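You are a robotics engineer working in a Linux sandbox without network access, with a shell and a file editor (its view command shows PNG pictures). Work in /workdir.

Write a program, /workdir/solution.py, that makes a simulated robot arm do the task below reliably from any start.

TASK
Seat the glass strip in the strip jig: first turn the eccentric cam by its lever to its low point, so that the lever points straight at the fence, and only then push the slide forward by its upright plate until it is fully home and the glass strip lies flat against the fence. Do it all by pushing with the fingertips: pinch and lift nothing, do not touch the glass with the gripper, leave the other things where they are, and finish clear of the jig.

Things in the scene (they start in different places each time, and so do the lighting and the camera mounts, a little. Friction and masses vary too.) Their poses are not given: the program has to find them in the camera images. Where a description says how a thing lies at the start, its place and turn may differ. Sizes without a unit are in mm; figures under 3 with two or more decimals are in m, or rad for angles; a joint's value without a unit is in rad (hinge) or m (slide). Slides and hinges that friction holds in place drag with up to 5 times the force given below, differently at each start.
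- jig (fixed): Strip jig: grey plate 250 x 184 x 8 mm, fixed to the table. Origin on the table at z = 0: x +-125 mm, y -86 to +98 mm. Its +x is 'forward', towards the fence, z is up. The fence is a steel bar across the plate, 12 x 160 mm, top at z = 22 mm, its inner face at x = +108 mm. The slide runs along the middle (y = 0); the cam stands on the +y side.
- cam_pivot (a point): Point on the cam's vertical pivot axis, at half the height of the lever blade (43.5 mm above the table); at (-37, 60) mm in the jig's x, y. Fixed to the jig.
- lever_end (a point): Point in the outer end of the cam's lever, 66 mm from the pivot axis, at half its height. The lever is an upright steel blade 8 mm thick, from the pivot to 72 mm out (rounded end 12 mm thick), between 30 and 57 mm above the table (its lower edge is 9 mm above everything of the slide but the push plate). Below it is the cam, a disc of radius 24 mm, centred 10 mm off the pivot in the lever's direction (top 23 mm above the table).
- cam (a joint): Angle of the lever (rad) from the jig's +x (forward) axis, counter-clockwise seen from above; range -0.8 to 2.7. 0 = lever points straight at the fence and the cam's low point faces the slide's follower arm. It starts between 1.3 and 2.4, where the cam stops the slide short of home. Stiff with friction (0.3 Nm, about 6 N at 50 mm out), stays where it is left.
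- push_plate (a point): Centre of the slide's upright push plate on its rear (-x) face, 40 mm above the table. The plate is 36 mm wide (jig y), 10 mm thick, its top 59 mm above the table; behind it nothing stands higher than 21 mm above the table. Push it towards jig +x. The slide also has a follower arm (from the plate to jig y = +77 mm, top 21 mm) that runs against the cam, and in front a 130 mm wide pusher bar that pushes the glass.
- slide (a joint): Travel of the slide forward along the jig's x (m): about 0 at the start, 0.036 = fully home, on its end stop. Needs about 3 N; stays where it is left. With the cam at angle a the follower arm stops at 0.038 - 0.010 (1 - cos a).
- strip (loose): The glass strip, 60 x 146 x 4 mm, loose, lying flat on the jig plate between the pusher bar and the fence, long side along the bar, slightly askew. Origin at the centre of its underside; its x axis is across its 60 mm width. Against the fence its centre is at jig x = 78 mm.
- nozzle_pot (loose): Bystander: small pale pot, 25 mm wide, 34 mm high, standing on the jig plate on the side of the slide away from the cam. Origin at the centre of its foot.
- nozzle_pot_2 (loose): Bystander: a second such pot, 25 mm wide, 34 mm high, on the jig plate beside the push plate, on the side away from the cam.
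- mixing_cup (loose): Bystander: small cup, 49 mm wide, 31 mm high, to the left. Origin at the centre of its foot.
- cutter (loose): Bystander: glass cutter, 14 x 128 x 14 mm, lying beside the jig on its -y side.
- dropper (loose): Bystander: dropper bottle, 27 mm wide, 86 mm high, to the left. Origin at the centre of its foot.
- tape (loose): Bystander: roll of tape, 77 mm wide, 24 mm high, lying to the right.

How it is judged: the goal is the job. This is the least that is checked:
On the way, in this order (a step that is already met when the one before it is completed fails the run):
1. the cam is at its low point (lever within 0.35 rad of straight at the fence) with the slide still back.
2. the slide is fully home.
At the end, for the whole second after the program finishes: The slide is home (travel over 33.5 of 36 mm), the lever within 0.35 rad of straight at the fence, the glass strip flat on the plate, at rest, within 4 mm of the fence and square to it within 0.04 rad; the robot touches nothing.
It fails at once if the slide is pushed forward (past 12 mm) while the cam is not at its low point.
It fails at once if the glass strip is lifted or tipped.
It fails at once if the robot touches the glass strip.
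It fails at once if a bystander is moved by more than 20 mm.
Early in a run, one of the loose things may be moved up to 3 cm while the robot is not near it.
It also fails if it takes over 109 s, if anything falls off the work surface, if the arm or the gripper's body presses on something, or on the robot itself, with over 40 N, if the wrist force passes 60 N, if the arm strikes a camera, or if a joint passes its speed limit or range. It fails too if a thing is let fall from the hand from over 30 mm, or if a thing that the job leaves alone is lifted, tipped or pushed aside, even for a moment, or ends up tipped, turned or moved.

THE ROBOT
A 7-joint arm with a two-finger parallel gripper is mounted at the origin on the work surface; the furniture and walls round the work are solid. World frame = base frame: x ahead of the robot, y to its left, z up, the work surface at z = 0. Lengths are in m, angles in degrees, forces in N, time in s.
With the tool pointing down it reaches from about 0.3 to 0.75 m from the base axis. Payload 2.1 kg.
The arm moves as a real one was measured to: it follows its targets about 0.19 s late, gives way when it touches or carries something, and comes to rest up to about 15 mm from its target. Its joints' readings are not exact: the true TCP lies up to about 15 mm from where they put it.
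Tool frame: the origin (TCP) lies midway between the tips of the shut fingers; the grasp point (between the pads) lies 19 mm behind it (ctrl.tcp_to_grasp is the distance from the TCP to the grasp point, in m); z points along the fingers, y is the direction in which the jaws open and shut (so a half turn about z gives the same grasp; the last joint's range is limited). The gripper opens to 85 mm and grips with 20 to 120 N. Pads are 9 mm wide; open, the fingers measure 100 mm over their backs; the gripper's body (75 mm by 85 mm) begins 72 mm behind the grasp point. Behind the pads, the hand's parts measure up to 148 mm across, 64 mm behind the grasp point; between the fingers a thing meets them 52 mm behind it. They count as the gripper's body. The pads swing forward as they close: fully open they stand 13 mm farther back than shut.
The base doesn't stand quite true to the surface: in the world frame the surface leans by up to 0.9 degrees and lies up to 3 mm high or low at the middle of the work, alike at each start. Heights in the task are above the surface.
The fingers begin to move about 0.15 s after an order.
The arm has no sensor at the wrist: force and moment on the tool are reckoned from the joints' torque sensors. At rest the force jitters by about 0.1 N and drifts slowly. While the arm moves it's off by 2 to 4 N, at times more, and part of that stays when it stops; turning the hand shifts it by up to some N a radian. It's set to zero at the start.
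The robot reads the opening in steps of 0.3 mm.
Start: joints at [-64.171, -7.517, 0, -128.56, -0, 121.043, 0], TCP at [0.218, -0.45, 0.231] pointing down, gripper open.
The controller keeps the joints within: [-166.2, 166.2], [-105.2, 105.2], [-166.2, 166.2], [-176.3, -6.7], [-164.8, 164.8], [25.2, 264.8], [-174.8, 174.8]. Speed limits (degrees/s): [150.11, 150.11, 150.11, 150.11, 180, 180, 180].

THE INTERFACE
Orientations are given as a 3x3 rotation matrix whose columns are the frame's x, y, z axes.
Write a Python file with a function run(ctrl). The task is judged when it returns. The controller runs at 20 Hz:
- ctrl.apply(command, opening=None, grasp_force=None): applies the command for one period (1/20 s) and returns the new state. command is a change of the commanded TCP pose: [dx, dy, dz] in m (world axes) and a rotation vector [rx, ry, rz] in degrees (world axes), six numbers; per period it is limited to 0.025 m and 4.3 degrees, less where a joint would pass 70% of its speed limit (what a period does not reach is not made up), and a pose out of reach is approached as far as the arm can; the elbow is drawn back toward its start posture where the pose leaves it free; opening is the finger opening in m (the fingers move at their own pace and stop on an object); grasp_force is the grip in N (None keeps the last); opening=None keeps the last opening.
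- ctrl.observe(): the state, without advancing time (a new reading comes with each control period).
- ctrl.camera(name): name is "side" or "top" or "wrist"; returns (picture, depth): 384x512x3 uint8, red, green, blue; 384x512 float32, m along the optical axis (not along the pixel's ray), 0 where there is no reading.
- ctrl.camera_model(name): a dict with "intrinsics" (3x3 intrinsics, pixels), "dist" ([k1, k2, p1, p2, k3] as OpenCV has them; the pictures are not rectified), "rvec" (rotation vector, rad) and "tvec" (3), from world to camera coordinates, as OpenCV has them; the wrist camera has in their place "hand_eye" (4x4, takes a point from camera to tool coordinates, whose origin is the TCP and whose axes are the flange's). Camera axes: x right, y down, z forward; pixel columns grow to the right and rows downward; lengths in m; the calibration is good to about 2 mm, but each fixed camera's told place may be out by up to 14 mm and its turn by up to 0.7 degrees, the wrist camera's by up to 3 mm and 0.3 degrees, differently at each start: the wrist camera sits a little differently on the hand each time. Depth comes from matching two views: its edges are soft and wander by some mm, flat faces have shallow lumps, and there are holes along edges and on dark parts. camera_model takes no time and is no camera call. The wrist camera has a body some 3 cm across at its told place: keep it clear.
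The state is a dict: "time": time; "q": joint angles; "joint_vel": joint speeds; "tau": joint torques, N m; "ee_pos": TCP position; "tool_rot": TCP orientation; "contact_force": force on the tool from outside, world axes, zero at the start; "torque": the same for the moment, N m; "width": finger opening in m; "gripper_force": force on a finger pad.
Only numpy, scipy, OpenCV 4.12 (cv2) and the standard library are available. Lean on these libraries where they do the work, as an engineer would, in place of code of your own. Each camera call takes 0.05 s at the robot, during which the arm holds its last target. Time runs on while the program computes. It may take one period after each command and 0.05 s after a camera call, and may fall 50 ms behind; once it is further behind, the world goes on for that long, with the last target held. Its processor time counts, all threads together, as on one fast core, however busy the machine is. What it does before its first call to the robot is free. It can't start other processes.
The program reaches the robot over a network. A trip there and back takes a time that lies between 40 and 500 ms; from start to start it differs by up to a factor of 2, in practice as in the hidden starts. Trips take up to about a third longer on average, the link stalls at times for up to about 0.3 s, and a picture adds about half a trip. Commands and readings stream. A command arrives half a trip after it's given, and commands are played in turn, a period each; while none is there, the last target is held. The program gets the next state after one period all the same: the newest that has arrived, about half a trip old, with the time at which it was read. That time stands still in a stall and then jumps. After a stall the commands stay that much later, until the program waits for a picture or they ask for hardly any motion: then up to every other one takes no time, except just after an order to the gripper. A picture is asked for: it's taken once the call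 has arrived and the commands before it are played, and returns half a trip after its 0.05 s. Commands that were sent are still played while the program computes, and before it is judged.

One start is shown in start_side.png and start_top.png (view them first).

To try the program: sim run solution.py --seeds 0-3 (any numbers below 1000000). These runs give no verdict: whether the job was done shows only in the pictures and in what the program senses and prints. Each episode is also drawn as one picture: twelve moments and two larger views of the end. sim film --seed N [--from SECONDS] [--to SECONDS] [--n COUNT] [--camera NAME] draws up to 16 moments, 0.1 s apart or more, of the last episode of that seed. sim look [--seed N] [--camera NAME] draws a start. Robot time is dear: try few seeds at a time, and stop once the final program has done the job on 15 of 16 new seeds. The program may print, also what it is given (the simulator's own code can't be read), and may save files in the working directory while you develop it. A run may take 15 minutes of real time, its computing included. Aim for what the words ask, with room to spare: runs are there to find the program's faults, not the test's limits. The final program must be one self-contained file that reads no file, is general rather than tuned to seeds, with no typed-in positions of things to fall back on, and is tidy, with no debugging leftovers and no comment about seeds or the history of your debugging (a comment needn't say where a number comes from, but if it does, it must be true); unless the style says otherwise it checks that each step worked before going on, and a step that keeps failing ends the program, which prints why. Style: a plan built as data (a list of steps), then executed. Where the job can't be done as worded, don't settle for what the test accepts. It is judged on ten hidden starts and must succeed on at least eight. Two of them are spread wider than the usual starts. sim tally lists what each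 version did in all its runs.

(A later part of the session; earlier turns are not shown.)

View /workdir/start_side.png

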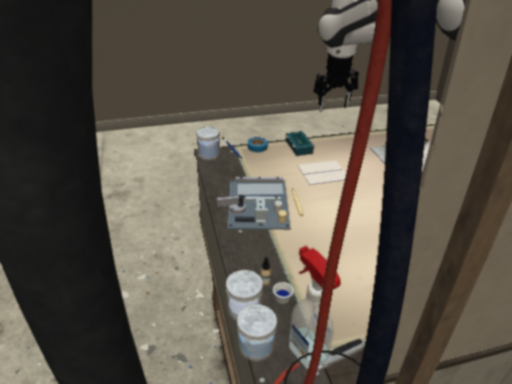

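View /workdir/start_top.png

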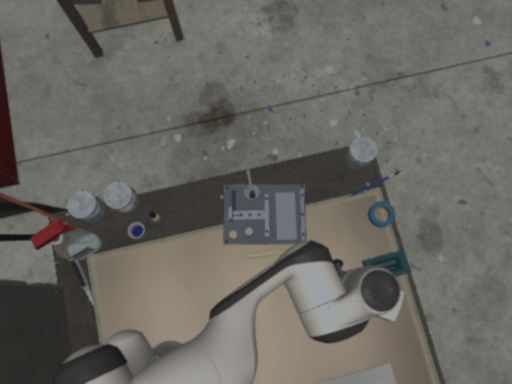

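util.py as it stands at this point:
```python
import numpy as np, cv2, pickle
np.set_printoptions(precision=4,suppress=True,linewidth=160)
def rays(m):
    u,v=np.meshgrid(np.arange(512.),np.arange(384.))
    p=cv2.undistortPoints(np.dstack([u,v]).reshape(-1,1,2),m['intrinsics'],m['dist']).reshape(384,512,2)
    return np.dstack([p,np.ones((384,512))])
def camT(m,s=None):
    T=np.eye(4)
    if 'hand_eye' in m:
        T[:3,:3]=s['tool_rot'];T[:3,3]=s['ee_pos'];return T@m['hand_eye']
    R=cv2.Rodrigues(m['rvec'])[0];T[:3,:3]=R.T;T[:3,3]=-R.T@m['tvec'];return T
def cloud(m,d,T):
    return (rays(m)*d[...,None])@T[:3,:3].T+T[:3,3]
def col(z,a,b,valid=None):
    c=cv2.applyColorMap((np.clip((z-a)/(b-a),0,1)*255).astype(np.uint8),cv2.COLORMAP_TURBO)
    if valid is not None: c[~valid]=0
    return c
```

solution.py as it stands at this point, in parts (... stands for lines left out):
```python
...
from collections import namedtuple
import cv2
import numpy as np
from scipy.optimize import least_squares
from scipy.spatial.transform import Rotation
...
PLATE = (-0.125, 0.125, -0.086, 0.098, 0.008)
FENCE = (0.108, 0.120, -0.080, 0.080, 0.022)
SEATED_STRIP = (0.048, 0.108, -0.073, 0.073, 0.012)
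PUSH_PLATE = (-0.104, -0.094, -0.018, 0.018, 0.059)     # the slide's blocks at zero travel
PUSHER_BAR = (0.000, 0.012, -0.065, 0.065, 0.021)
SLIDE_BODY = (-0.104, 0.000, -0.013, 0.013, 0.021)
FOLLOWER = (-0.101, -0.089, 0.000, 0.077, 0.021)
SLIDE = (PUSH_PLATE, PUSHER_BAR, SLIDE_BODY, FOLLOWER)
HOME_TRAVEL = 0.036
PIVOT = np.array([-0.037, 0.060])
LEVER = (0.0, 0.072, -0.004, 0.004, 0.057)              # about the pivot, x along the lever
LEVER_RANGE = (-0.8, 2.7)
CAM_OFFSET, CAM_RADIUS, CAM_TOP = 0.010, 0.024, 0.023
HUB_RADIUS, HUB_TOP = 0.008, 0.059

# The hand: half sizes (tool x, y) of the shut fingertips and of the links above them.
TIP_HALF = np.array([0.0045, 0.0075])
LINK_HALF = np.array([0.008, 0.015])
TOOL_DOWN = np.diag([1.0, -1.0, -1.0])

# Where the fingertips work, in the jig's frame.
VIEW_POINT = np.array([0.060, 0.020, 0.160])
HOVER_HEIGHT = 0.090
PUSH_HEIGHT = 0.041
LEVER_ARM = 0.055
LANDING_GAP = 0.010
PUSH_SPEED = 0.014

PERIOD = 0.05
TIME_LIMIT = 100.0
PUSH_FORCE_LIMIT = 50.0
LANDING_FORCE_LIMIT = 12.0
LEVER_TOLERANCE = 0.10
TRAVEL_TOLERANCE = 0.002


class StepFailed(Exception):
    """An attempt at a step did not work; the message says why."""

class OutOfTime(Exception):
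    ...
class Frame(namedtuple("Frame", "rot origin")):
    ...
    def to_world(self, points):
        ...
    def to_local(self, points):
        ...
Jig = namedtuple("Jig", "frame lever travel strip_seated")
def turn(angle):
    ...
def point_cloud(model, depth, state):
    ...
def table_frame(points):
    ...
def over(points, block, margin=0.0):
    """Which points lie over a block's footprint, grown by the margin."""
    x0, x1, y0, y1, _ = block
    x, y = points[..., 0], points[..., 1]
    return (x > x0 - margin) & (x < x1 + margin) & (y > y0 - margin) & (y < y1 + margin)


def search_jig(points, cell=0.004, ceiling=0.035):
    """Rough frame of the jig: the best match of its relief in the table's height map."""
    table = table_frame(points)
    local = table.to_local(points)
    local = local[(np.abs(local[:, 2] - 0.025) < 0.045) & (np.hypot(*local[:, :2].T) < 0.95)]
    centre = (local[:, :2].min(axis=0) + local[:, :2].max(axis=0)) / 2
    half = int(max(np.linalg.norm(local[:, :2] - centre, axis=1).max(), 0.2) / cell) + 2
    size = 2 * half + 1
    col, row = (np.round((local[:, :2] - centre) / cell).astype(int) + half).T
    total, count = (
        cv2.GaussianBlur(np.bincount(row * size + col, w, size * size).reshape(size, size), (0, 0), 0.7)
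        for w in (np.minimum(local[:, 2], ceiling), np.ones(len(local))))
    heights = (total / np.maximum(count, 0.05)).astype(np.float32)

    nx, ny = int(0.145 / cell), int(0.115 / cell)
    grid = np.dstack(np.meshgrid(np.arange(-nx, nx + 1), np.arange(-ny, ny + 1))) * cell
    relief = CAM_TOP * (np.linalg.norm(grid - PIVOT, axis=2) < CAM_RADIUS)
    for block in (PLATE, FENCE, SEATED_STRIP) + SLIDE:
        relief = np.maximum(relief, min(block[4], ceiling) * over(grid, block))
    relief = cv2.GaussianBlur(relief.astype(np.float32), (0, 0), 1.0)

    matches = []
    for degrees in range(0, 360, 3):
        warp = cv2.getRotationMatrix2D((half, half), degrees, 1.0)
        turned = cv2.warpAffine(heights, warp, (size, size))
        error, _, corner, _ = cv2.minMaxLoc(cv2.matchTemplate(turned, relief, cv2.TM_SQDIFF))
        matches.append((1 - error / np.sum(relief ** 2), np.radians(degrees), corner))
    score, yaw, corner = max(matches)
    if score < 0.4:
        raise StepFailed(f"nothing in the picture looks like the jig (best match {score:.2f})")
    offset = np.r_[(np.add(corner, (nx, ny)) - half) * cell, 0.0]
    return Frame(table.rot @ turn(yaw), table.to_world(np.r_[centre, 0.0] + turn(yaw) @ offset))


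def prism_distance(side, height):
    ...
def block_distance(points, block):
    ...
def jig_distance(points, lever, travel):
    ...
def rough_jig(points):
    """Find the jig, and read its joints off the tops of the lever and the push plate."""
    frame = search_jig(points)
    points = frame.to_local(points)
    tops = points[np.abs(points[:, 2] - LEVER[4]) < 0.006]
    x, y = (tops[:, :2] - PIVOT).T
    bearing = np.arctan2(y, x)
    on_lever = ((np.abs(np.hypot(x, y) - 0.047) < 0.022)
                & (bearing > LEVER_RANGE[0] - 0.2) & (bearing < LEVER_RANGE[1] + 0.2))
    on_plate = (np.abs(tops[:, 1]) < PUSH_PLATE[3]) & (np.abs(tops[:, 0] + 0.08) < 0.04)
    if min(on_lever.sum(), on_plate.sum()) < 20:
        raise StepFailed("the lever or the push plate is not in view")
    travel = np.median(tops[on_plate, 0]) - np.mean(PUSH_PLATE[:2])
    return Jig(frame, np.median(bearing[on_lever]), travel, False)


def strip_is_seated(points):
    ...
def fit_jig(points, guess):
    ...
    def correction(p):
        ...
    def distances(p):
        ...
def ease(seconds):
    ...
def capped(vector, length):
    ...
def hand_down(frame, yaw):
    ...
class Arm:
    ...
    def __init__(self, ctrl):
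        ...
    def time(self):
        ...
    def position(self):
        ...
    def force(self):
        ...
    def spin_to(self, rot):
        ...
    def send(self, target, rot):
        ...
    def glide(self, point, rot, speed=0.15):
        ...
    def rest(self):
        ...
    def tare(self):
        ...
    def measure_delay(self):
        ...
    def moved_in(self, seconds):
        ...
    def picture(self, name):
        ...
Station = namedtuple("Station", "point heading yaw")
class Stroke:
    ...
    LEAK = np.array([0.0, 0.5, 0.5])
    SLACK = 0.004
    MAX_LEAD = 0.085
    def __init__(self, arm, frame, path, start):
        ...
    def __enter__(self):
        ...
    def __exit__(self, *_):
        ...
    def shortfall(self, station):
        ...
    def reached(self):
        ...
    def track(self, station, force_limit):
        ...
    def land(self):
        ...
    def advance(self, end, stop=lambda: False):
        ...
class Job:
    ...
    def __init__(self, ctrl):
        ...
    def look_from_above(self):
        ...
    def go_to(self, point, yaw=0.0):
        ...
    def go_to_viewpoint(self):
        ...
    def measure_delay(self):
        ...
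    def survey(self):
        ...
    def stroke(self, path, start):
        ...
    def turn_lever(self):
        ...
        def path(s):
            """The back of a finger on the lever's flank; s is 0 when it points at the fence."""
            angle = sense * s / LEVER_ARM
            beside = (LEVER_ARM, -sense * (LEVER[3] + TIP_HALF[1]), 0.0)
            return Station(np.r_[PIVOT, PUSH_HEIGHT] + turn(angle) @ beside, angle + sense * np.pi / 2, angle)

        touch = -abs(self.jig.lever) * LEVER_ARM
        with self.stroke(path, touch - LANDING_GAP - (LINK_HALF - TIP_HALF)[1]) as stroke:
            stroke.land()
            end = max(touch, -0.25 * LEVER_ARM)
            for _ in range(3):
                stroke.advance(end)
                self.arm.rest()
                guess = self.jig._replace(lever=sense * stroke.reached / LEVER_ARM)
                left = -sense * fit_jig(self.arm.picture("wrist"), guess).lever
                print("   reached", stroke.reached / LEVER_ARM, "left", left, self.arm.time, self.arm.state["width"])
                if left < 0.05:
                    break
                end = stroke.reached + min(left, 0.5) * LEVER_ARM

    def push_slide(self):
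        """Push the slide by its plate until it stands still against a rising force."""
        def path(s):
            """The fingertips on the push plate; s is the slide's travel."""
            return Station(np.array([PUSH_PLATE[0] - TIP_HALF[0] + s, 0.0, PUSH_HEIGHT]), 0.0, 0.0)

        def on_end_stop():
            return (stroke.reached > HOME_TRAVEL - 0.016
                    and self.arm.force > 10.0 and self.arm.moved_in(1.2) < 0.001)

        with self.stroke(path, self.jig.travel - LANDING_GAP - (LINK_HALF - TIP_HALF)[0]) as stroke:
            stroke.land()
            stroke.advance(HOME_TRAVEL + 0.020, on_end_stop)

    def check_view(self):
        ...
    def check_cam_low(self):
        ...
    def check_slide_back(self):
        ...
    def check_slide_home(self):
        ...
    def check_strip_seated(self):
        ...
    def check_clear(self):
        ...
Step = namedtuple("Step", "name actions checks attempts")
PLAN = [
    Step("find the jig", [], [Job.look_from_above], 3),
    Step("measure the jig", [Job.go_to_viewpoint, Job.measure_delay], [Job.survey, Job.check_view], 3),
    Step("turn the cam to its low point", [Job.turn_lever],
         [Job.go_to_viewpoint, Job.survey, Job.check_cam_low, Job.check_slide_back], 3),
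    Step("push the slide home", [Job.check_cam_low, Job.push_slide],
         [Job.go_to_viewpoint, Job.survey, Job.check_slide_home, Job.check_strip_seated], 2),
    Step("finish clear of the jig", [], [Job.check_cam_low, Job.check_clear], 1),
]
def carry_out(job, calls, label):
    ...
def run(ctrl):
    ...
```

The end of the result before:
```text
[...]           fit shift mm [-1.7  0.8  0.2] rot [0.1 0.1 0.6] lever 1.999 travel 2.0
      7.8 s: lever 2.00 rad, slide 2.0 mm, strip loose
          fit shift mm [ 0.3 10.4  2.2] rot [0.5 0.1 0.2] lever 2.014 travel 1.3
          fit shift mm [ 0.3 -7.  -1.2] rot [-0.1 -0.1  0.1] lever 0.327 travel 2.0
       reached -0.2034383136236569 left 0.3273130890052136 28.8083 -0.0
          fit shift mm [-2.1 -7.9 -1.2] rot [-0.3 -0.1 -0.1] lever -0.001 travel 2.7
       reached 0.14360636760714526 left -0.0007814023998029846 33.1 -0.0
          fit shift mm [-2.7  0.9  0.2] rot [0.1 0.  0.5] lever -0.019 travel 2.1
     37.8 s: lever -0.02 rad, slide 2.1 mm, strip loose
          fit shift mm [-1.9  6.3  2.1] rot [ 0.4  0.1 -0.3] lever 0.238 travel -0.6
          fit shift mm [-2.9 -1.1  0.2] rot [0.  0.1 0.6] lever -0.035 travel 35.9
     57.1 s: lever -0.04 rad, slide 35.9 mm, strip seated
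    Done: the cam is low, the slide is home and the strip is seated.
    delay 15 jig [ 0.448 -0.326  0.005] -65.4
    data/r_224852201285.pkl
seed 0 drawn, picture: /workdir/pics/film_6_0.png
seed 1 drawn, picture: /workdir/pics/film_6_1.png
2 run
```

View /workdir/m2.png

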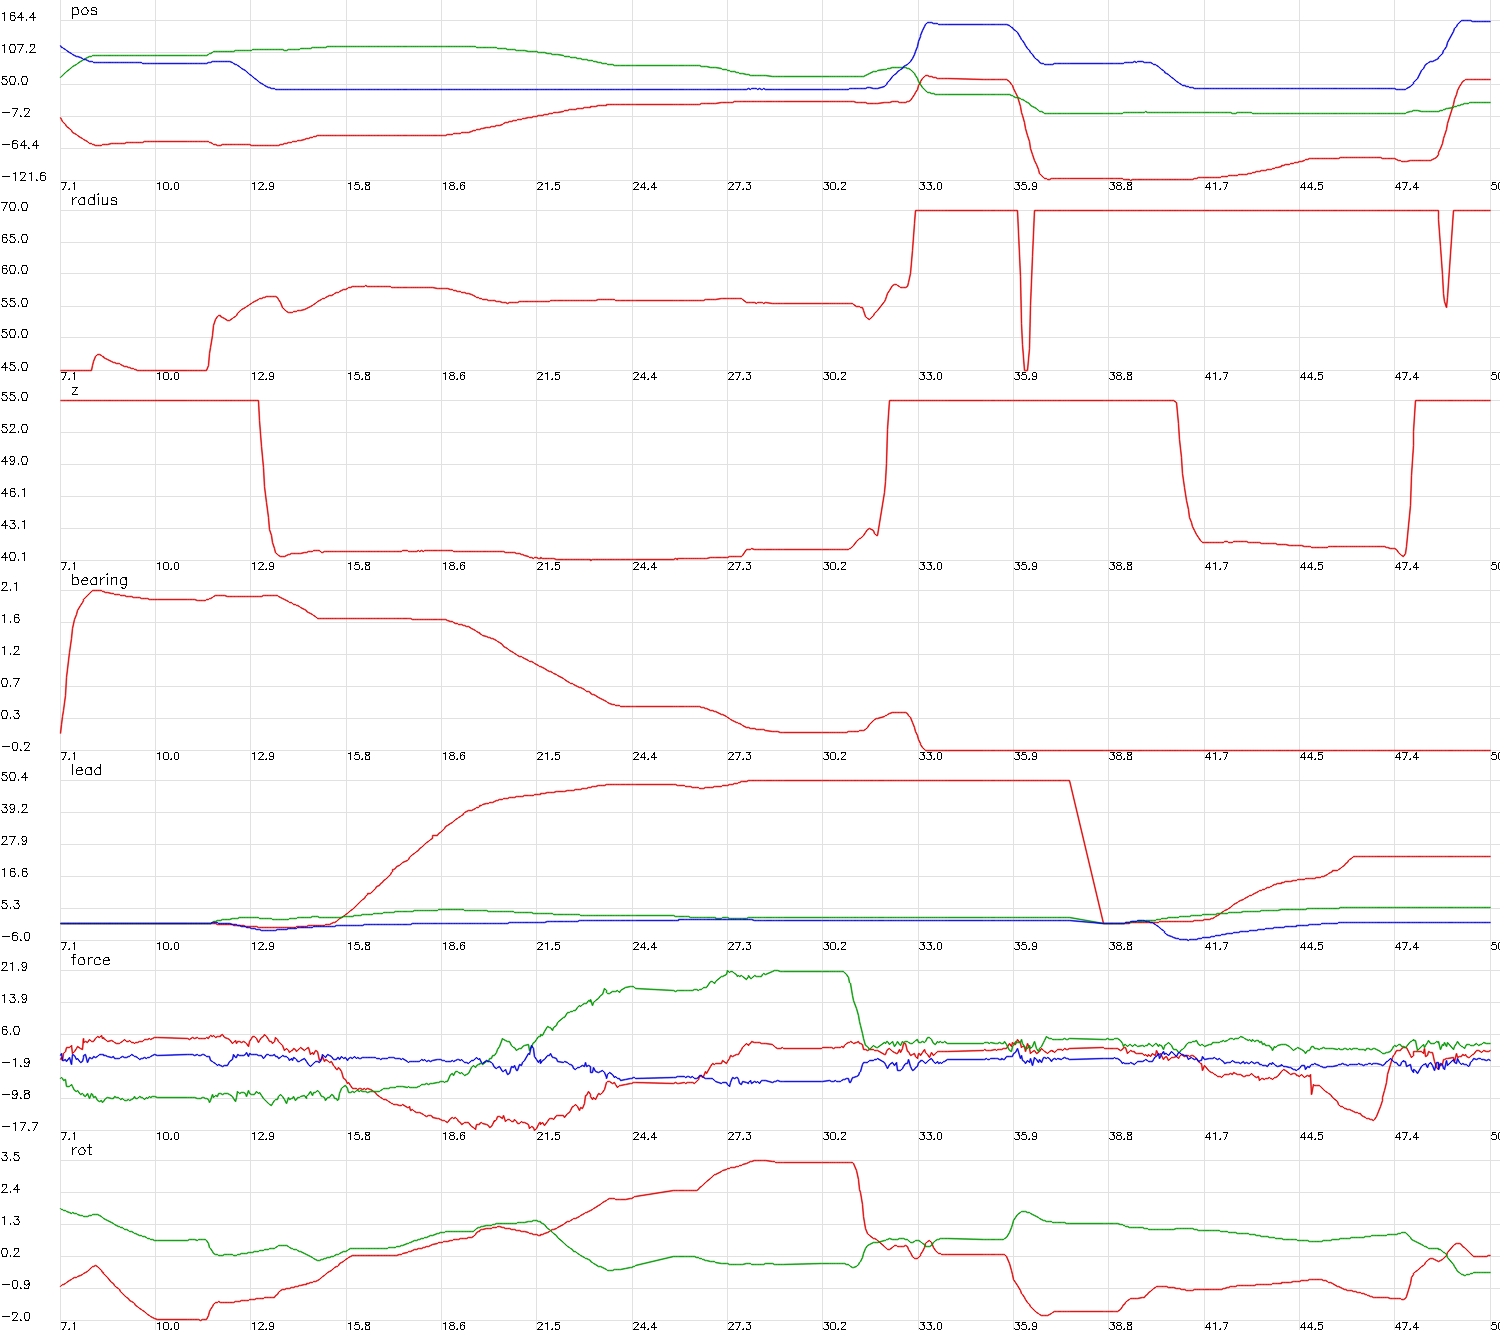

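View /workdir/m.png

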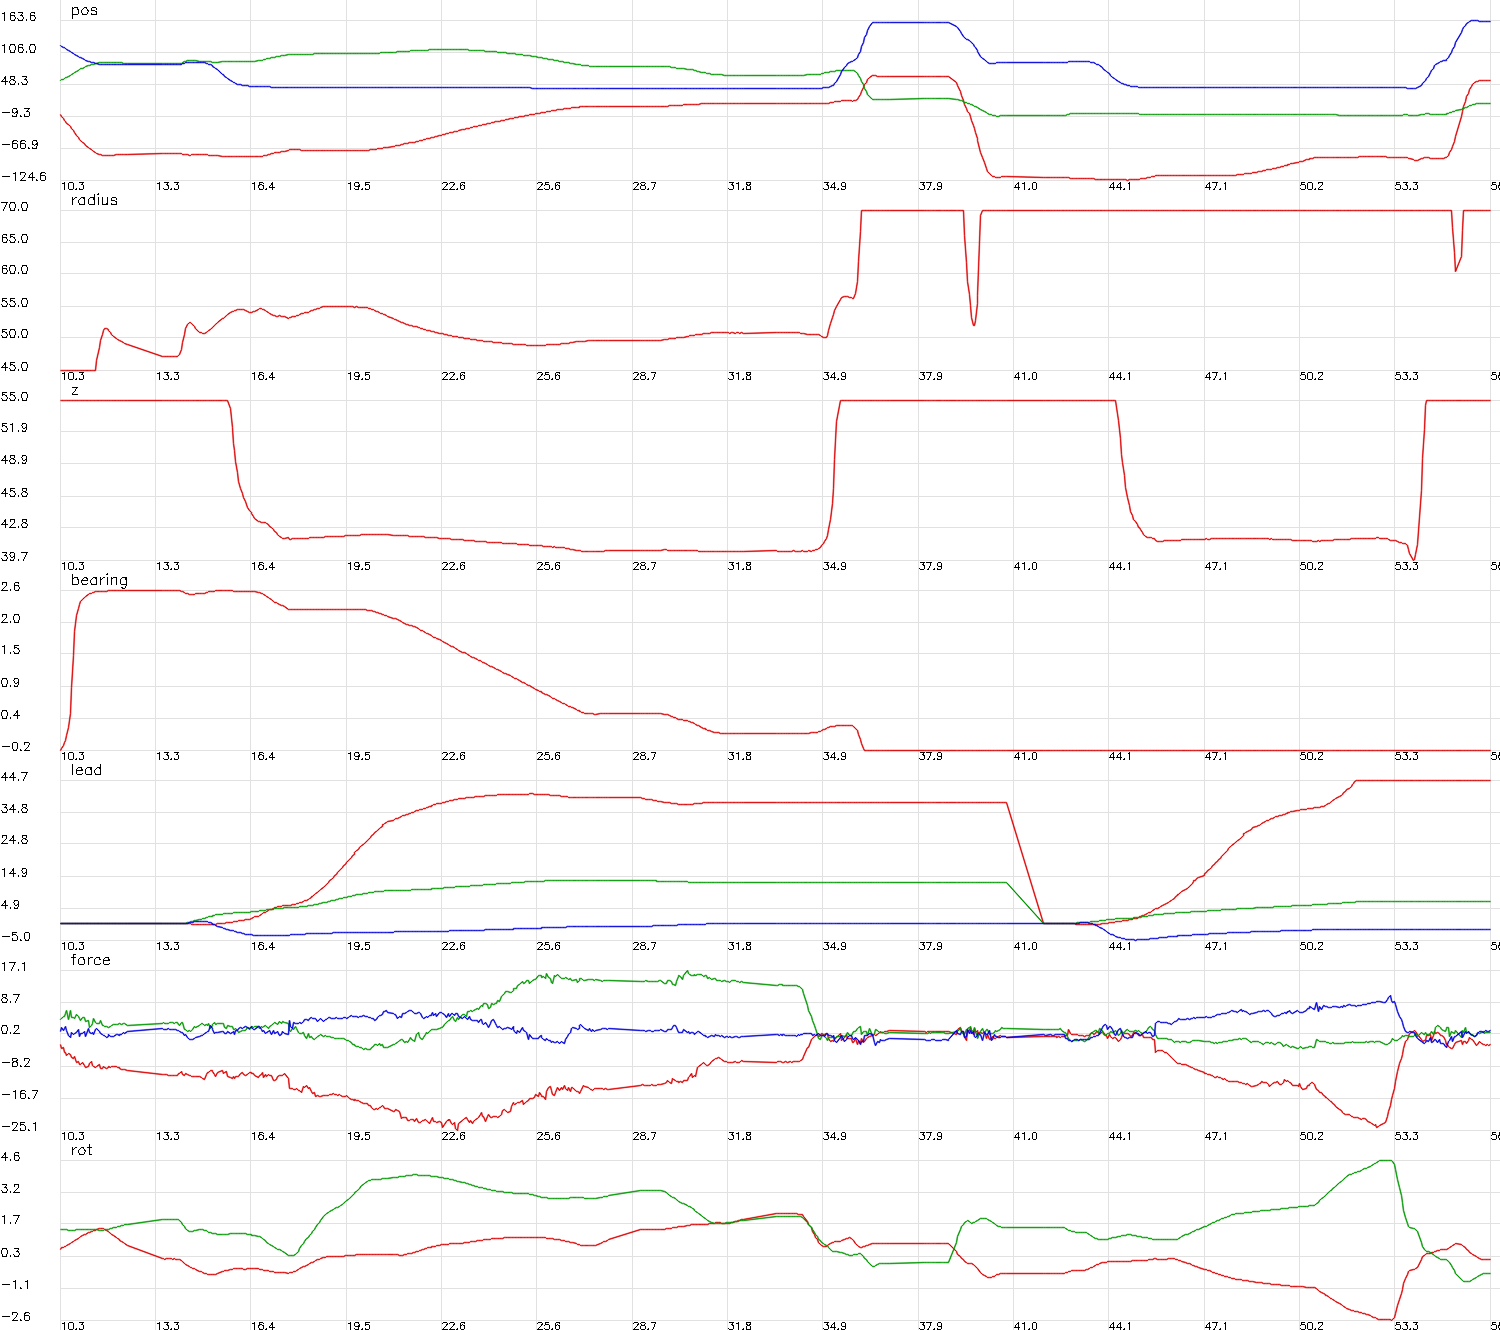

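```bash
cd /workdir; cat > an4.py <<'E'
from util import *
import solution as S,sys
rows=[]
for fn in sys.argv[1:]:
    r=pickle.load(open(fn,'rb'));m=r['models']['wrist'];W=[p for p in r['pics'] if p[0]=='wrist']
    _,s,im,de=W[-3];P=S.point_cloud(m,de,s);g=S.fit_jig(P,S.rough_jig(P))
    _,s,im,de=W[-2];P=S.point_cloud(m,de,s);j=S.fit_jig(P,g);L=j.frame.to_local(P)
    for z0 in np.arange(.015,.06,.007):
        k=(abs(L[:,1])<.015)&(L[:,0]<-.09)&(L[:,0]>-.125)&(L[:,2]>z0)&(L[:,2]<z0+.007)
        if k.sum(): print(round(z0,3),k.sum(),np.percentile(L[k,0],[10,50,90]))
    T=cloud(m,de,m['hand_eye'])
    for z0 in np.arange(-.05,0.005,.01):
        k=(de>0)&(abs(T[...,1])<.02)&(abs(T[...,0])<.02)&(T[...,2]>z0)&(T[...,2]<z0+.01)
        if k.sum(): print(' finger',round(z0,3),k.sum(),np.percentile(T[k][:,0],[10,50,90]),np.percentile(T[k][:,1],[2,98]))
    rows.append(np.hstack([cv2.resize(np.clip(255*(p[2][0:300,106:406,::-1]/255.)**.7,0,255).astype('u1'),(600,600),interpolation=cv2.INTER_CUBIC) for p in (W[-4],W[-2],W[-1])]))
cv2.imwrite('m.png',np.vstack(rows))
E
python3 an4.py $(grep -o 'data/r_.*pkl' out.txt)
```

View /workdir/m.png

```text
0.015 201 [-0.1098 -0.108  -0.105 ]
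0.022 96 [-0.1061 -0.1045 -0.1034]
0.029 70 [-0.1055 -0.1044 -0.1034]
0.036 25 [-0.1058 -0.1053 -0.1047]
0.043 23 [-0.1055 -0.1052 -0.1047]
0.05 28 [-0.1052 -0.1049 -0.1045]
0.057 10 [-0.1049 -0.1047 -0.1042]
 finger -0.05 403 [-0.0077 -0.0057  0.0012] [-0.0132  0.0113]
 finger -0.04 384 [-0.0076 -0.0053 -0.0006] [-0.0135  0.0121]
 finger -0.03 204 [-0.0078 -0.0054 -0.003 ] [-0.0147  0.013 ]
 finger -0.02 79 [-0.006  -0.0039 -0.002 ] [-0.0083  0.0144]
 finger -0.01 59 [-0.0036 -0.0028  0.0017] [-0.0169  0.0088]
 finger 0.0 27 [-0.0005  0.0009  0.0078] [-0.0174  0.0121]
0.015 177 [-0.1101 -0.1083 -0.1057]
0.022 96 [-0.1061 -0.1052 -0.1047]
0.029 70 [-0.1055 -0.1051 -0.1047]
0.036 43 [-0.1055 -0.105  -0.1047]
0.043 40 [-0.1056 -0.105  -0.1047]
0.05 55 [-0.1052 -0.1048 -0.1045]
0.057 78 [-0.1044 -0.1027 -0.0989]
 finger -0.05 409 [-0.0081 -0.0061  0.0003] [-0.0106  0.0149]
 finger -0.04 403 [-0.0078 -0.0061 -0.0029] [-0.0114  0.0153]
 finger -0.03 220 [-0.008  -0.0056 -0.0034] [-0.0114  0.0155]
 finger -0.02 119 [-0.0068 -0.0041 -0.0003] [-0.0128  0.0179]
 finger -0.01 71 [-0.0046 -0.0037  0.0014] [-0.0128  0.0117]
 finger 0.0 23 [-0.0023  0.0001  0.0083] [-0.0132  0.0132]
```

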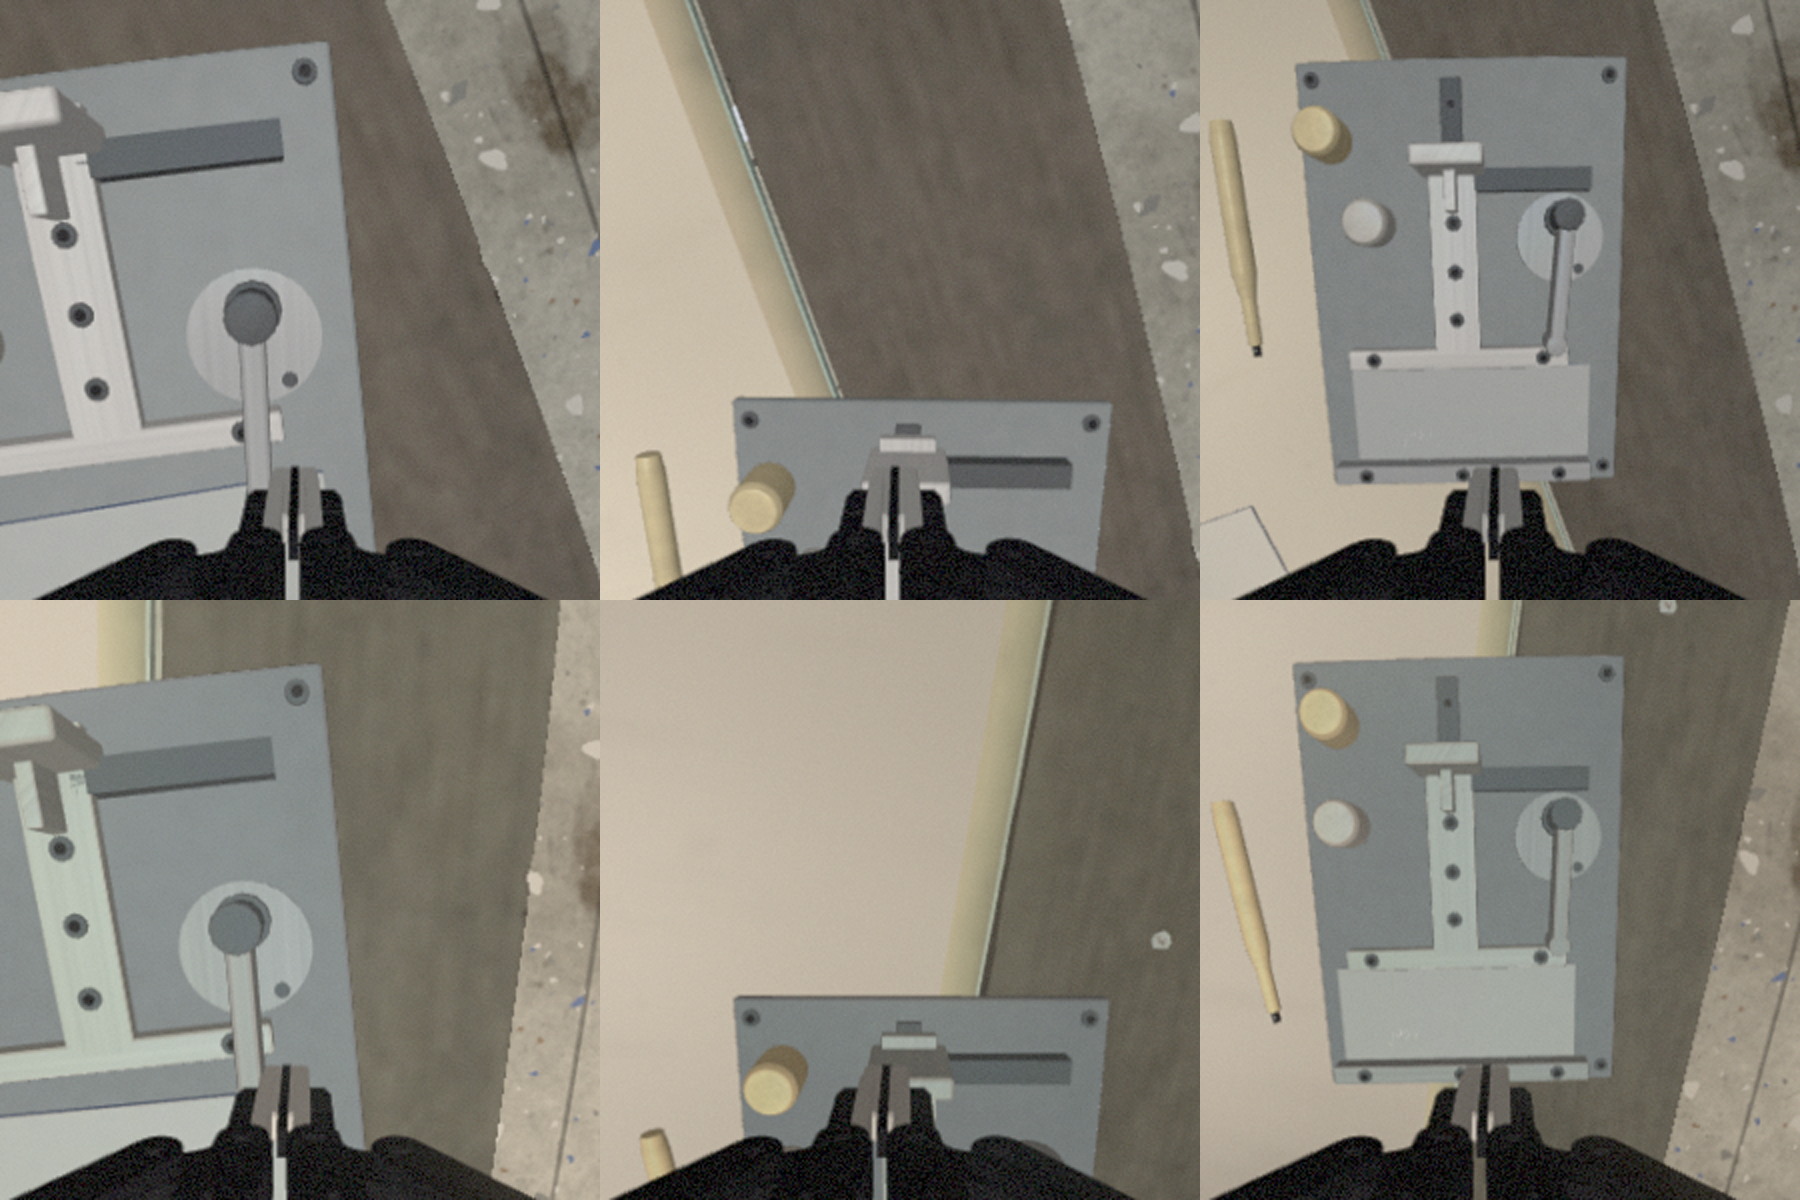

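```bash
cd /workdir; python3 - <<'E'
s=open('solution.py').read()
def rep(a,b):
    global s
    assert s.count(a)==1,a
    s=s.replace(a,b)
rep("LINK_HALF = np.array([0.008, 0.015])","LINK_HALF = np.array([0.011, 0.015])")
rep("LANDING_GAP = 0.010","LANDING_GAP = 0.012")
rep("""        def on_end_stop():
            return (stroke.reached > HOME_TRAVEL - 0.016
                    and self.arm.force > 10.0 and self.arm.moved_in(1.2) < 0.001)
""","""        # Close to home from the outset, only more than the greatest drag tells the stop from friction.
        firm = 10.0 if self.jig.travel < HOME_TRAVEL / 2 else 22.0

        def on_end_stop():
            return (stroke.reached > HOME_TRAVEL - 0.016
                    and self.arm.force > firm and self.arm.moved_in(1.2) < 0.001)
""")
rep("end = stroke.reached + min(left, 0.5) * LEVER_ARM","end = stroke.reached + (min(left, 0.5) - 0.02) * LEVER_ARM")
rep("                if left < 0.05:","                if left < 0.06:")
rep("LEVER_TOLERANCE = 0.10","LEVER_TOLERANCE = 0.12")
open('solution.py','w').write(s)
E
cat solution.py rec_tail.py > dev.py; sim run dev.py --seeds 2-5 | tee out.txt
cat > an5.py <<'E'
from util import *
import glob
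s=open('solution.py').read().replace("    if score < 0.4:","    global last; last=score\n    if score < 0.0:")
S={};exec(s,S)
for fn in sorted(glob.glob('data/r_*.pkl'))[2:]:
    r=pickle.load(open(fn,'rb'));F=S['Frame'](*r['log'][-1][3]);P=S['point_cloud'](r['models']['top'],r['pics'][0][3],None)
    f0=S['search_jig'](P);L=f0.to_local(P);out=[]
    for keep in (np.ones(len(L),bool),~((L[:,0]>.03)&(L[:,1]<0)),~((L[:,0]-L[:,1]>.05)),L[:,0]<.06,L[:,1]>-.01,np.hypot(*L[:,:2].T)>.16):
        f=S['search_jig'](P[keep|(np.hypot(*L[:,:2].T)>.17)]);R=F.rot.T@f.rot
        out.append('%.2f %4.0fmm %4.0fd'%(S['last'],1e3*np.linalg.norm(f.origin-F.origin),np.degrees(np.arctan2(R[1,0],R[0,0]))))
    print(' | '.join(out))
E
python3 an5.py
```

```text
seed 2: ran (52.48 s, 2.02 s of it while the program computed)
  peaks (forces smoothed over 0.04 s; joint_speed as a share of its limit): {'wrist_N': 17.92, 'joint_speed': 0.34}
  printed:
          fit shift mm [-1.6 -1.1  0.2] rot [0.  0.1 1.7] lever 2.064 travel 2.7
      4.4 s: lever 2.06 rad, slide 2.7 mm, strip loose
          fit shift mm [-6.5  4.9  2. ] rot [0.1 0.4 0. ] lever 2.090 travel 2.4
          fit shift mm [ 3.4 -3.1 -1.5] rot [ 0.2 -0.1  0.3] lever 0.322 travel 2.6
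       reached -0.22440267285125456 left 0.3222642324325021 25.5333 -0.0
          fit shift mm [ 2.  -4.  -1.5] rot [ 0.1 -0.2  0.4] lever -0.003 travel 3.4
       reached 0.12130701543918994 left -0.0030738682200599607 29.375 -0.0
          fit shift mm [-1.1 -0.4  0.2] rot [0.  0.1 2. ] lever -0.042 travel 2.6
     34.0 s: lever -0.04 rad, slide 2.6 mm, strip loose
          fit shift mm [-3.2  5.2  2.7] rot [ 0.4 -0.  -0. ] lever -0.042 travel 1.6
          fit shift mm [-3.3 -0.6  0.3] rot [-0.   0.1  2. ] lever -0.042 travel 35.9
     50.7 s: lever -0.04 rad, slide 35.9 mm, strip seated
    Done: the cam is low, the slide is home and the strip is seated.
    delay 12 jig [ 0.451 -0.291  0.004] -91.0
    data/r_224958306232.pkl
seed 3: ran (59.21 s, 1.97 s of it while the program computed)
  peaks (forces smoothed over 0.04 s; joint_speed as a share of its limit): {'wrist_N': 21.65, 'joint_speed': 0.34}
  printed:
          fit shift mm [-0.  -3.4  0.2] rot [-0.   0.  -1.4] lever 2.047 travel 2.4
      5.5 s: lever 2.05 rad, slide 2.4 mm, strip loose
          fit shift mm [-0.6  6.3  2. ] rot [0.7 0.4 0.2] lever 2.059 travel 2.2
          fit shift mm [-0.8 -3.9 -1. ] rot [-0.3 -0.1 -0.1] lever 0.327 travel 2.8
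       reached -0.2062416315894072 left 0.32735823466456854 29.2083 -0.0
          fit shift mm [-1.8 -4.2 -1. ] rot [-0.5 -0.2 -0.1] lever 0.009 travel 2.7
       reached 0.13592946541600182 left 0.009240118674041044 33.35 -0.0
          fit shift mm [-0.1 -0.3  0.2] rot [0.  0.  1.8] lever -0.058 travel 2.0
     38.5 s: lever -0.06 rad, slide 2.0 mm, strip loose
          fit shift mm [-3.   6.1  2.8] rot [ 0.3 -0.  -0.1] lever -0.058 travel 2.4
          fit shift mm [-1.4 -2.   0.3] rot [-0.   0.   1.7] lever -0.070 travel 35.6
     57.4 s: lever -0.07 rad, slide 35.6 mm, strip seated
    Done: the cam is low, the slide is home and the strip is seated.
    delay 16 jig [ 0.482 -0.303  0.006] -76.3
    data/r_224961732719.pkl
seed 4: ran (57.58 s, 2.42 s of it while the program computed)
  peaks (forces smoothed over 0.04 s; joint_speed as a share of its limit): {'wrist_N': 15.81, 'joint_speed': 0.35}
  printed:
          fit shift mm [ 2.  -2.1  0.1] rot [0.  0.1 1.8] lever 2.354 travel 1.5
      5.0 s: lever 2.35 rad, slide 1.5 mm, strip loose
    measure the jig, attempt 1: the jig was measured from 32 mm off the viewpoint
          fit shift mm [-0.9 -3.4  0.1] rot [0.  0.1 1.5] lever 2.317 travel 1.1
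      7.7 s: lever 2.32 rad, slide 1.1 mm, strip loose
          fit shift mm [-0.5  5.5  1.9] rot [0.4 0.3 0.3] lever 2.375 travel 1.1
          fit shift mm [-1.  -4.2 -1.2] rot [-0.1 -0.1 -0.1] lever 0.366 travel 1.4
       reached -0.2462312393934572 left 0.36603805622575736 30.5167 -0.0
          fit shift mm [-2.4 -4.  -1.3] rot [-0.3 -0.2  0. ] lever 0.002 travel 1.7
       reached 0.11617025734702699 left 0.0019005221242312605 34.65 -0.0
          fit shift mm [-0.6 -1.8  0.1] rot [0.  0.1 1.9] lever -0.090 travel 0.9
     39.3 s: lever -0.09 rad, slide 0.9 mm, strip loose
          fit shift mm [-3.7  6.5  3. ] rot [ 0.4  0.1 -0.1] lever -0.090 travel 1.0
          fit shift mm [-2.8  0.7  0.2] rot [0. 0. 2.] lever -0.054 travel 35.7
     55.8 s: lever -0.05 rad, slide 35.7 mm, strip seated
    Done: the cam is low, the slide is home and the strip is seated.
    delay 14 jig [ 0.467 -0.365  0.003] -91.0
    data/r_224965204532.pkl
seed 5: ran (50.64 s, 2.0 s of it while the program computed)
  peaks (forces smoothed over 0.04 s; joint_speed as a share of its limit): {'wrist_N': 22.75, 'joint_speed': 0.33}
  printed:
          fit shift mm [-1.  -3.1  0.3] rot [-0.  -0.  -1.2] lever 1.834 travel 0.6
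      5.0 s: lever 1.83 rad, slide 0.6 mm, strip loose
          fit shift mm [2.  1.4 1.6] rot [0.3 0.2 0.2] lever 1.828 travel 0.7
          fit shift mm [-4.1 -0.8 -1.2] rot [-0.   0.1 -0.1] lever 0.236 travel 0.6
       reached -0.2647754505046661 left 0.23564700256300056 23.775 -0.0
          fit shift mm [-5.3 -0.3 -1.2] rot [-0.1  0.1 -0.2] lever 0.027 travel 1.6
       reached -0.061925357346567275 left 0.02704592198992972 26.7333 -0.0
          fit shift mm [-2.4 -3.1  0.3] rot [-0.   0.  -1.2] lever 0.052 travel 0.3
     31.5 s: lever 0.05 rad, slide 0.3 mm, strip loose
          fit shift mm [-4.1  6.   2.3] rot [0.4 0.3 0.2] lever 0.052 travel 0.6
          fit shift mm [-1.4  0.4  0.3] rot [ 0.  -0.   1.9] lever 0.076 travel 35.4
     48.8 s: lever 0.08 rad, slide 35.4 mm, strip seated
    Done: the cam is low, the slide is home and the strip is seated.
    delay 12 jig [ 0.429 -0.169  0.003] -85.1
    data/r_224958071272.pkl
seed 2 drawn, picture: /workdir/pics/film_10_2.png
seed 3 drawn, picture: /workdir/pics/film_10_3.png
seed 4 drawn, picture: /workdir/pics/film_10_4.png
seed 5 drawn, picture: /workdir/pics/film_10_5.png
4 run
0.70   11mm   -2d | 0.58   13mm    1d | 0.52   15mm    1d | 0.51   17mm   -2d | 0.61   17mm    7d | 0.41  286mm -152d
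0.73   34mm   -0d | 0.62   34mm   -0d | 0.55   36mm    3d | 0.55   98mm  -57d | 0.63   35mm    6d | 0.40  501mm  159d
0.70   15mm   -2d | 0.59   13mm    4d | 0.53   13mm    4d | 0.52   17mm   -2d | 0.64   13mm    4d | 0.42  359mm -158d
0.68   12mm   -2d | 0.61   15mm    4d | 0.53   18mm    4d | 0.50   19mm   -2d | 0.64   20mm    7d | 0.46  495mm  178d
0.65    9mm   -2d | 0.54    8mm    1d | 0.48    7mm    1d | 0.50   34mm   88d | 0.64   10mm    4d | 0.43  558mm    1d
0.63   30mm   -2d | 0.53   26mm    4d | 0.46   26mm    4d | 0.42   30mm   -2d | 0.57   24mm    7d | 0.40  515mm   22d
```

```bash
cd /workdir; cat > an6.py <<'E'
from util import *
import solution as S,sys
rows=[]
for fn in sys.argv[1:]:
    r=pickle.load(open(fn,'rb'));m=r['models']['wrist'];W=[p for p in r['pics'] if p[0]=='wrist'];row=[];out=[]
    _,s,im,de=W[-3];P=S.point_cloud(m,de,s);g=S.fit_jig(P,S.rough_jig(P))
    for _,s,im,de in (W[-4],W[-3],W[-1]):
        P=S.point_cloud(m,de,s);j=S.fit_jig(P,g if s is not W[-1][1] else S.rough_jig(P));L=j.frame.to_local(P)
        gx,gy=np.meshgrid(np.arange(-.055,.045,.0002),np.arange(.08,.04,-.0002))
        w=j.frame.to_world(np.c_[gx.ravel(),gy.ravel(),np.full(gx.size,.057)]);Ti=np.linalg.inv(camT(m,s))
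        uv=cv2.projectPoints(w,cv2.Rodrigues(Ti[:3,:3])[0],Ti[:3,3],m['intrinsics'],m['dist'])[0].reshape(*gx.shape,2).astype('f4')
        I=cv2.remap(im,uv,None,cv2.INTER_CUBIC)[...,::-1];I=np.clip(I*1.5,0,255).astype('u1')
        for q in L[abs(L[:,2]-.057)<.003]: cv2.circle(I,(int((q[0]+.055)*5000),int((.08-q[1])*5000)),1,(255,0,0))
        for dy in(-20,20): cv2.line(I,(90,100+dy),(500,100+dy),(0,0,255))
        cv2.putText(I,'%.3f'%j.lever,(5,20),0,.7,(0,255,0),2);row.append(I[:200,:500])
    rows.append(np.hstack(row))
cv2.imwrite('m.png',np.vstack(rows))
E
python3 an6.py $(ls data/r_*.pkl | tail -6)
cat > an7.py <<'E'
from util import *
import glob
base=open('solution.py').read().replace("    if score < 0.4:","    global last; last=score\n    if score < -9:")
def variant(sig,ceil,pots):
    s=base.replace("ceiling=0.035",f"ceiling={ceil}")
    if sig:
        s=s.replace("    matches = []\n",f"    relief = cv2.copyMakeBorder(relief,0,0,0,0,0); relief = relief - cv2.GaussianBlur(relief,(0,0),{sig},borderType=cv2.BORDER_CONSTANT)\n    known=(count>0.05).astype(np.float32)\n    heights = known*(heights - cv2.GaussianBlur(heights*known,(0,0),{sig})/np.maximum(cv2.GaussianBlur(known,(0,0),{sig}),1e-3))\n    matches = []\n")
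    S={};exec(s,S);return S
R=[pickle.load(open(fn,'rb')) for fn in sorted(glob.glob('data/r_*.pkl'))[2:]]
for v in [(0,.035,0),(0,.022,0),(10,.035,0),(10,.022,0),(5,.022,0)]:
  S=variant(*v);print(v)
  for r in R:
    F=S['Frame'](*r['log'][-1][3]);P=S['point_cloud'](r['models']['top'],r['pics'][0][3],None)
    f0=S['search_jig'](P);L=f0.to_local(P);out=[]
    for keep in (np.ones(len(L),bool),~((L[:,0]-L[:,1]>.05)),L[:,0]<.06,np.hypot(*L[:,:2].T)>.16):
        f=S['search_jig'](P[keep|(np.hypot(*L[:,:2].T)>.17)]);Q=F.rot.T@f.rot
        out.append('%.2f %4.0fmm %4.0fd'%(S['last'],1e3*np.linalg.norm(f.origin-F.origin),np.degrees(np.arctan2(Q[1,0],Q[0,0]))))
    print(' | '.join(out))
E
python3 an7.py
```

View /workdir/m.png

```text
(0, 0.035, 0)
0.70   11mm   -2d | 0.52   15mm    1d | 0.51   17mm   -2d | 0.41  286mm -152d
0.73   34mm   -0d | 0.55   36mm    3d | 0.55   98mm  -57d | 0.40  501mm  159d
0.70   15mm   -2d | 0.53   13mm    4d | 0.52   17mm   -2d | 0.42  359mm -158d
0.68   12mm   -2d | 0.53   18mm    4d | 0.50   19mm   -2d | 0.46  495mm  178d
0.65    9mm   -2d | 0.48    7mm    1d | 0.50   34mm   88d | 0.43  558mm    1d
0.63   30mm   -2d | 0.46   26mm    4d | 0.42   30mm   -2d | 0.40  515mm   22d
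(0, 0.022, 0)
0.81   10mm    1d | 0.63   15mm    7d | 0.63   53mm  -35d | 0.41  286mm -134d
0.82   30mm   -0d | 0.64   36mm    3d | 0.67   95mm  -57d | 0.39  502mm  159d
0.80   14mm   -2d | 0.63   38mm   52d | 0.62   35mm   55d | 0.49  455mm  115d
0.77   12mm    1d | 0.62   16mm    7d | 0.63   44mm  -86d | 0.47  495mm  178d
0.76    9mm   -2d | 0.59    7mm    1d | 0.63   32mm   88d | 0.48  355mm  109d
0.79   28mm   -2d | 0.62   26mm    4d | 0.61   66mm  -41d | 0.44  289mm  115d
(10, 0.035, 0)
0.14  641mm  109d | 0.09  581mm   16d | 0.11  427mm   73d | 0.12  429mm   76d
0.13  623mm   78d | 0.11  552mm   15d | 0.10   30mm   -0d | 0.12  498mm   57d
0.14  640mm    7d | 0.11  646mm   10d | 0.10  620mm -107d | 0.11  565mm  -44d
0.15  581mm   22d | 0.13  595mm   13d | 0.12  336mm  139d | 0.12  336mm  139d
0.13  633mm   -8d | 0.12  634mm   -8d | 0.12  633mm   -5d | 0.10  490mm -143d
0.14  634mm  109d | 0.10  392mm  -26d | 0.10  392mm  -26d | 0.10  392mm  -26d
(10, 0.022, 0)
0.33   11mm   -2d | 0.16   11mm    1d | 0.15  153mm  175d | 0.15  641mm  109d
0.38   30mm   -0d | 0.24   30mm   -0d | 0.19   30mm   -0d | 0.14  623mm   78d
0.35   14mm   -2d | 0.17   13mm    1d | 0.18   14mm   -2d | 0.15  640mm    7d
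0.35   12mm    4d | 0.22    9mm    4d | 0.18   12mm    4d | 0.16  581mm   22d
0.32    9mm   -2d | 0.17    9mm   -2d | 0.14  633mm   -8d | 0.13  633mm   -8d
0.33   26mm   -2d | 0.17   28mm   -2d | 0.14  634mm  109d | 0.14  634mm  109d
(5, 0.022, 0)
0.19   11mm   -2d | 0.12  640mm  109d | 0.12  640mm  109d | 0.12  640mm  109d
0.20   30mm   -0d | 0.10   30mm   -0d | 0.09  526mm -120d | 0.09  526mm -120d
0.23   14mm   -2d | 0.09   13mm    1d | 0.10   14mm   -2d | 0.09  531mm   79d
0.19   12mm   -2d | 0.12  463mm  -17d | 0.12  470mm  -20d | 0.12  470mm  -20d
0.17    9mm   -2d | 0.11  499mm  -32d | 0.11  499mm  -32d | 0.11  499mm  -32d
0.12   28mm   -2d | 0.09  631mm  106d | 0.09  631mm  106d | 0.09  631mm  106d
```

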